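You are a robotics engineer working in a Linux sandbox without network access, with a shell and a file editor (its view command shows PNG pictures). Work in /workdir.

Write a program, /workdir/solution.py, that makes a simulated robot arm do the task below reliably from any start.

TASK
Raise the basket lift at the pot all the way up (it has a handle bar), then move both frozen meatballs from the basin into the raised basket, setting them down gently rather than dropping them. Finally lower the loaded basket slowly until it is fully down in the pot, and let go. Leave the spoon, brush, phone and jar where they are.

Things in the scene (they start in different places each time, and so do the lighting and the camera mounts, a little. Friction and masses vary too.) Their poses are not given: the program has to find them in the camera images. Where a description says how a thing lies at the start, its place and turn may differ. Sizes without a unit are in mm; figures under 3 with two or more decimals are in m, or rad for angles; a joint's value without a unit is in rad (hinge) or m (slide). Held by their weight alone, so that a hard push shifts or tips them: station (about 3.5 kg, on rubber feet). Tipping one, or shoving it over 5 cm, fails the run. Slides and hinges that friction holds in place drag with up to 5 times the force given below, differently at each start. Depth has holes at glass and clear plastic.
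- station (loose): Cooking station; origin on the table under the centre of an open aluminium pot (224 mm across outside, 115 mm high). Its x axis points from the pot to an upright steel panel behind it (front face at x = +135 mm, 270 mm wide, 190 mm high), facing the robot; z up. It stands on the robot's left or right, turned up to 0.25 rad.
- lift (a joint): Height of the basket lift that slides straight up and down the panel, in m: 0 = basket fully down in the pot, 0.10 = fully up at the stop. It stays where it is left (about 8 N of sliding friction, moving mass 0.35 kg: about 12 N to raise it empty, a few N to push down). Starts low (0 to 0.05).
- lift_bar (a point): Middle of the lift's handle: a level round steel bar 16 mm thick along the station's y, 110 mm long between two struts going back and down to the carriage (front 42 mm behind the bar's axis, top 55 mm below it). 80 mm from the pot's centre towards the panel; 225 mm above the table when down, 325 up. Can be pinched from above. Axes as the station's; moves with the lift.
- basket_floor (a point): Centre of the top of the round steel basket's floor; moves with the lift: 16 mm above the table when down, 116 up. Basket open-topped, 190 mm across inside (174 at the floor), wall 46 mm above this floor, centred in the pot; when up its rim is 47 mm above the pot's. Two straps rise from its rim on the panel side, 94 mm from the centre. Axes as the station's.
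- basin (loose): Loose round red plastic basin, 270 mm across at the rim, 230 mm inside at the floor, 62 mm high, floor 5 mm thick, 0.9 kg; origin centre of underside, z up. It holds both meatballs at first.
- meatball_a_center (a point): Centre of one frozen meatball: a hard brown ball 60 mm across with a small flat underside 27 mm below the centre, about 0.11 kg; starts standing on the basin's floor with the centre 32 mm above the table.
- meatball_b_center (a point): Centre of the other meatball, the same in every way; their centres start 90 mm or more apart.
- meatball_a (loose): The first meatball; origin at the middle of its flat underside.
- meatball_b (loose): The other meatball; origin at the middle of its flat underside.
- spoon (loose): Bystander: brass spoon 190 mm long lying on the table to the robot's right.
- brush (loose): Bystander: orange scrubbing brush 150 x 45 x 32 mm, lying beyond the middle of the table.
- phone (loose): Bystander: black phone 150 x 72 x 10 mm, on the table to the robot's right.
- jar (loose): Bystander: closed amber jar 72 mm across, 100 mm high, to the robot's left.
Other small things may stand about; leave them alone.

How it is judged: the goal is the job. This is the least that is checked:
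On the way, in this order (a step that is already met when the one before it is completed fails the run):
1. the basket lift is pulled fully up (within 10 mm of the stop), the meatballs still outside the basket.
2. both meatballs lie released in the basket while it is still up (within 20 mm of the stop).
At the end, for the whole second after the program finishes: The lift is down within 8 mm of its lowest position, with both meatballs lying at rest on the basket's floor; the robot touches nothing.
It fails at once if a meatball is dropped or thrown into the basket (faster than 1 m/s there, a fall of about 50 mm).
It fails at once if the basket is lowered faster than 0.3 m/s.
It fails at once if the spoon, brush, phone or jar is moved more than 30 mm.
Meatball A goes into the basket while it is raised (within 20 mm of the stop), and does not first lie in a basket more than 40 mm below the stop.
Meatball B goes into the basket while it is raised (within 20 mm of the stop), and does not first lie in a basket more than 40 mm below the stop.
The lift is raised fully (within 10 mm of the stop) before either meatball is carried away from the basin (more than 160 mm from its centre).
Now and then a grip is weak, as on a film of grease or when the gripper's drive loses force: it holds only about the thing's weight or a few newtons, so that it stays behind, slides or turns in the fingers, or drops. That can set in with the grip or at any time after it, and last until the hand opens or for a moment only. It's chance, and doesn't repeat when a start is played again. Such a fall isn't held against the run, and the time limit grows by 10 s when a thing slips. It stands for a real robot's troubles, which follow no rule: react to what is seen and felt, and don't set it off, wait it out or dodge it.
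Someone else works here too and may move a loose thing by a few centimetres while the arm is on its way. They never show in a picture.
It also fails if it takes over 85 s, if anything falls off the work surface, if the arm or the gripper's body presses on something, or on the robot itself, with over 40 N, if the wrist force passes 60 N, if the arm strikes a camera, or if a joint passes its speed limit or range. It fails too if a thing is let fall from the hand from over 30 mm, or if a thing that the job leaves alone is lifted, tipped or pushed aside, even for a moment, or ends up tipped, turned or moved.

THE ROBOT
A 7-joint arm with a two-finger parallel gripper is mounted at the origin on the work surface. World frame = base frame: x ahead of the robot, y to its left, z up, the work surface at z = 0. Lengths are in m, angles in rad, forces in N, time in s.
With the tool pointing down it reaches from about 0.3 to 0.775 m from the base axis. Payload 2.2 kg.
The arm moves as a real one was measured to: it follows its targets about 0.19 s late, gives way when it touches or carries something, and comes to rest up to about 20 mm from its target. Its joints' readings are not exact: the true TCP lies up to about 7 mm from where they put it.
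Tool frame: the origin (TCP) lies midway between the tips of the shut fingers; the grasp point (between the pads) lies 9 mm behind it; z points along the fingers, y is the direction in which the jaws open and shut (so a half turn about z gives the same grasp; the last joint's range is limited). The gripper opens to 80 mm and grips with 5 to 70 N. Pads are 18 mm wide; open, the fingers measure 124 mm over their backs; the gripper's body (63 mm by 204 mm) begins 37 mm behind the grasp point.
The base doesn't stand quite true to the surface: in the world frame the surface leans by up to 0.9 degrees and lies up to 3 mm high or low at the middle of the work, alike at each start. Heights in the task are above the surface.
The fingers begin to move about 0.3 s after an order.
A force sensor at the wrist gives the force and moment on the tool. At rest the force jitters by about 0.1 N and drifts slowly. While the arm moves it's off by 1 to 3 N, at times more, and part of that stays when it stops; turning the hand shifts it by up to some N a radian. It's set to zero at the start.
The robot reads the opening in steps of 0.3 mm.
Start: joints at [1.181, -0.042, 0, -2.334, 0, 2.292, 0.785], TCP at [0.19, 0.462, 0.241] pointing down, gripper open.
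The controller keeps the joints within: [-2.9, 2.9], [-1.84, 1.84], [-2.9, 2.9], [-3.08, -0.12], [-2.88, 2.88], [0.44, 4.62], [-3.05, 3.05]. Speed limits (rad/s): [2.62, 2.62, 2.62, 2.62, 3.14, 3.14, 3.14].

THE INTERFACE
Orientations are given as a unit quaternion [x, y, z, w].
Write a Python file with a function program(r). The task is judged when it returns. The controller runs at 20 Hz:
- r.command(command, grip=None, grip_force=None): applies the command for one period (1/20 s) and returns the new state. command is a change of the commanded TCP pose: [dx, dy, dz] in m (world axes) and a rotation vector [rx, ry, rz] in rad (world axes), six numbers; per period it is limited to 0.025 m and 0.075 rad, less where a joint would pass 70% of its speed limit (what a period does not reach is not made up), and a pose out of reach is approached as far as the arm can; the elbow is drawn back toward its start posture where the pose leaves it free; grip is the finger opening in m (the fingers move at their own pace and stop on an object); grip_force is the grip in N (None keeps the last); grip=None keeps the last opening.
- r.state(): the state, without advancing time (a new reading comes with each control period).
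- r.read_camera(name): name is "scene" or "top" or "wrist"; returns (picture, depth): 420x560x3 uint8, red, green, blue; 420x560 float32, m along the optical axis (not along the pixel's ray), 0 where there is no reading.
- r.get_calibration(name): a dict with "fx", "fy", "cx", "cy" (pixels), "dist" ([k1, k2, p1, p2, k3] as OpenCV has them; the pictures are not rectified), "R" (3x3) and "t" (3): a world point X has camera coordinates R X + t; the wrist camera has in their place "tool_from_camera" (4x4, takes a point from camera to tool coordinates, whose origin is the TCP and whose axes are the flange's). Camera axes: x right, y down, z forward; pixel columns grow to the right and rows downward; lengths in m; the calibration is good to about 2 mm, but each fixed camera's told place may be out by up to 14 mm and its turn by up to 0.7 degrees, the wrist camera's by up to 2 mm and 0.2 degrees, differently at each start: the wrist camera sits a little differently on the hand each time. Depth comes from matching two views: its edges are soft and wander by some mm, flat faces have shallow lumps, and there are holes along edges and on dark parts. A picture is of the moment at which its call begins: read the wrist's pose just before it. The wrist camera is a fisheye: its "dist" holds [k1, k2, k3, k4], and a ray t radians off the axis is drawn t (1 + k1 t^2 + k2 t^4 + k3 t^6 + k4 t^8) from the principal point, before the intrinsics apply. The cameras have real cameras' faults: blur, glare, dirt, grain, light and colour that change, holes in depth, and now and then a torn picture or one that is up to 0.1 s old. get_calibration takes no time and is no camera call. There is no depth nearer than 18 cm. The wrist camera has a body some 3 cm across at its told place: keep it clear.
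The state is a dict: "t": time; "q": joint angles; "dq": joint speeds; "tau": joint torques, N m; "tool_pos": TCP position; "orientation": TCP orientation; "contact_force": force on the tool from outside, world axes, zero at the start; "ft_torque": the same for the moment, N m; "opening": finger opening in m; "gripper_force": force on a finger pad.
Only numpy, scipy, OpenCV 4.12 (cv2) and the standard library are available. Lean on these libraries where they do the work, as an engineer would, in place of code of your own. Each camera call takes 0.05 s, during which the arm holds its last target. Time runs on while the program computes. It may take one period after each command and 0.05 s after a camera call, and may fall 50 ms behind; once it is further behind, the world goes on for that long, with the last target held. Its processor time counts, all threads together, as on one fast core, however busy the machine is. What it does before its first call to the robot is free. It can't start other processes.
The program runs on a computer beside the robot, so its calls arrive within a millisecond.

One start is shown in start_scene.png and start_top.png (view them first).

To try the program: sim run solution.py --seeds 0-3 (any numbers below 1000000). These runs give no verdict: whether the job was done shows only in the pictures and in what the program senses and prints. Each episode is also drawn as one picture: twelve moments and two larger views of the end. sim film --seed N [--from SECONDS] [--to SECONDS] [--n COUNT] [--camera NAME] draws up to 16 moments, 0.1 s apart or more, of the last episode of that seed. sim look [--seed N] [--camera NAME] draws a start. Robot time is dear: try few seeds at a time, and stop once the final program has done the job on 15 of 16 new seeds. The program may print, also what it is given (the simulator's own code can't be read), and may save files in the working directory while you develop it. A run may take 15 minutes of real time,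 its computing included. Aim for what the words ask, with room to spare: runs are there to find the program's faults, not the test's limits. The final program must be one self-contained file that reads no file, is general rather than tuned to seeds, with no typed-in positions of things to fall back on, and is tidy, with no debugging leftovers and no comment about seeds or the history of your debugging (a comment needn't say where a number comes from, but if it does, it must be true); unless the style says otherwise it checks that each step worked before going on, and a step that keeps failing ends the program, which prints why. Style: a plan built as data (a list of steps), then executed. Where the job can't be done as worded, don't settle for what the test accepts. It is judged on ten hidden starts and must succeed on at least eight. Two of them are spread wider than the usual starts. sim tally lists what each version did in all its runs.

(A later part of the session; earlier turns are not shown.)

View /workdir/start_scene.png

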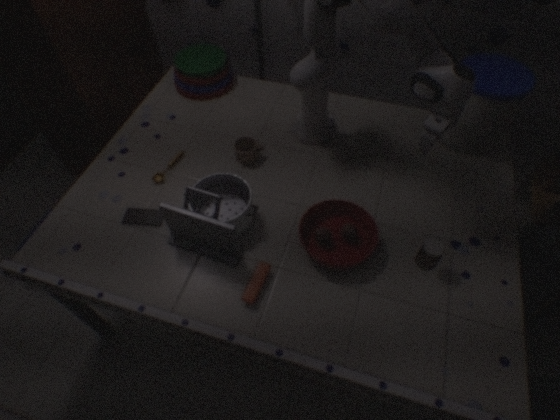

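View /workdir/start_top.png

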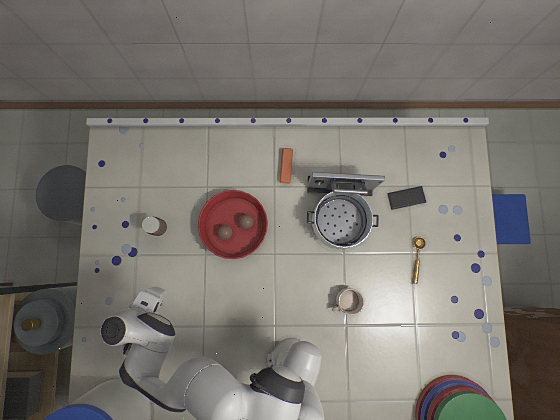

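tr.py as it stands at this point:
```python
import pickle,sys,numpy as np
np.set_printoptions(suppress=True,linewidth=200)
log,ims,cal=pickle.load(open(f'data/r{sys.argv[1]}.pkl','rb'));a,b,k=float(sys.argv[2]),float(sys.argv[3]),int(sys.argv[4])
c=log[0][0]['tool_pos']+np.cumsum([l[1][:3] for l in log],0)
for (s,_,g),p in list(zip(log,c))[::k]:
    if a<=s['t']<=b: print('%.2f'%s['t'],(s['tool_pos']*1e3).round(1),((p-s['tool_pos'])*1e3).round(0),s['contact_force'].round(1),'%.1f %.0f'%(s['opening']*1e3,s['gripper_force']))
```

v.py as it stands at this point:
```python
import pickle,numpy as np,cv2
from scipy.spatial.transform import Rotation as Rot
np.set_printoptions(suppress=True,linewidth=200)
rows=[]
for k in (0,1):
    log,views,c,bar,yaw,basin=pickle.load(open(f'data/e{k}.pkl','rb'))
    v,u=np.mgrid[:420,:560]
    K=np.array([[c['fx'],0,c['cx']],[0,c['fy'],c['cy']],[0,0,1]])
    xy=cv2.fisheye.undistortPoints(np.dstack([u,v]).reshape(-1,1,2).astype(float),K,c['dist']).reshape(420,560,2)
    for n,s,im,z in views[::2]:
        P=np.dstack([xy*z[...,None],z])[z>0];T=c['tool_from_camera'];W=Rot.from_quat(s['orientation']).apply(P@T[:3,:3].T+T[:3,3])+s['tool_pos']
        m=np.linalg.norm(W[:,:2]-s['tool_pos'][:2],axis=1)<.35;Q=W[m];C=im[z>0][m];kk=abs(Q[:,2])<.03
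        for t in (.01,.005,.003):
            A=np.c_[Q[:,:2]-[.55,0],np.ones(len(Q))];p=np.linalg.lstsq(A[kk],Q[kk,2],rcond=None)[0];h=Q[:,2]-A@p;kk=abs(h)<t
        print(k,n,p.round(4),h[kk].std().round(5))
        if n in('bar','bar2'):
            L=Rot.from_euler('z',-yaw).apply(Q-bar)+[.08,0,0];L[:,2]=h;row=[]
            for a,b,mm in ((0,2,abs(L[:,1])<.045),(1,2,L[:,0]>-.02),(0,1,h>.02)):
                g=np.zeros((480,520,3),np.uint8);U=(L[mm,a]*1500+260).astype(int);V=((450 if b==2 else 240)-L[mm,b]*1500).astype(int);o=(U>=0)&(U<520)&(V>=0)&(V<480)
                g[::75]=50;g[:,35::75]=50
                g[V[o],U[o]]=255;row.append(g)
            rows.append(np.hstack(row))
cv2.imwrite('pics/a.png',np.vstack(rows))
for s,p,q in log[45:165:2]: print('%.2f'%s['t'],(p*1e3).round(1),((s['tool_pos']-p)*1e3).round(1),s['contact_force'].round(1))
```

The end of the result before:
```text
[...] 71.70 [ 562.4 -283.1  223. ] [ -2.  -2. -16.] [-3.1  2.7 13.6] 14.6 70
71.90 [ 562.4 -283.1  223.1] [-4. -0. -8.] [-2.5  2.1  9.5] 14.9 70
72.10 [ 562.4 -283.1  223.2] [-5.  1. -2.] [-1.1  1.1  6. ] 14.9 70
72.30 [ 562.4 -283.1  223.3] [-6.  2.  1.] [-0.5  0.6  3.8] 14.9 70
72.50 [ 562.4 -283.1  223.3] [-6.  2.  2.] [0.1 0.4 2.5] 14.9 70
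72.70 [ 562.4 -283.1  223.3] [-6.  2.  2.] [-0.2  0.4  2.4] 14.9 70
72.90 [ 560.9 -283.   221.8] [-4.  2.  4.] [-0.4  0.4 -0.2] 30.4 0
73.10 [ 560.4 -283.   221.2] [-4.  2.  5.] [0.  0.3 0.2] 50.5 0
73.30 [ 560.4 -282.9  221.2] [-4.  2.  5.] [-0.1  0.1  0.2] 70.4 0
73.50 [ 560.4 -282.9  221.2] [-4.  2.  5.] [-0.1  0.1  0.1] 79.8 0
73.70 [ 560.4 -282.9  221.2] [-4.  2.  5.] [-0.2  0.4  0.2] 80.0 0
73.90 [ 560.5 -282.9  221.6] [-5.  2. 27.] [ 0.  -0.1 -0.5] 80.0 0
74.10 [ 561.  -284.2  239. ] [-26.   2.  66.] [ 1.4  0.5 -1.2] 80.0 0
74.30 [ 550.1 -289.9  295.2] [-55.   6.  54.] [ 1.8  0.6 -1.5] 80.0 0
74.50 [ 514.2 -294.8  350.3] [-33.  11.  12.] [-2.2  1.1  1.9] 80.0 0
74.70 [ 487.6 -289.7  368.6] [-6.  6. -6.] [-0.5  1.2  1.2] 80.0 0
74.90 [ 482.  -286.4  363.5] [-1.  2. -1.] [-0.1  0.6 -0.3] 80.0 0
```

```bash
cd /workdir; sim film --seed 0 --from 56.5 --to 61 --n 4 --camera top; cat > im.py <<'E'
import pickle,sys,numpy as np,cv2
log,ims,cal=pickle.load(open(f'data/r{sys.argv[1]}.pkl','rb'));a,b=float(sys.argv[2]),float(sys.argv[3]);o=[]
for n,s,im,z in ims:
    if a<=s['t']<=b:
        t=cv2.resize(np.hstack([im[...,::-1],cv2.applyColorMap(np.clip((z-.15)*(600 if n=='wrist' else 150),0,255).astype(np.uint8),cv2.COLORMAP_TURBO)]),None,fx=.7,fy=.7)
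        cv2.putText(t,'%s %.1f'%(n,s['t']),(5,20),0,.7,(0,255,255),2);o.append(t)
o=o[:12]
if len(o)%2:o.append(o[0]*0)
cv2.imwrite('pics/a.png',np.vstack([np.hstack(o[i:i+2]) for i in range(0,len(o),2)]))
E
python3 im.py 432951 40 76
```

View /workdir/pics/a.png

```text
picture: /workdir/pics/part_0_0.png
```

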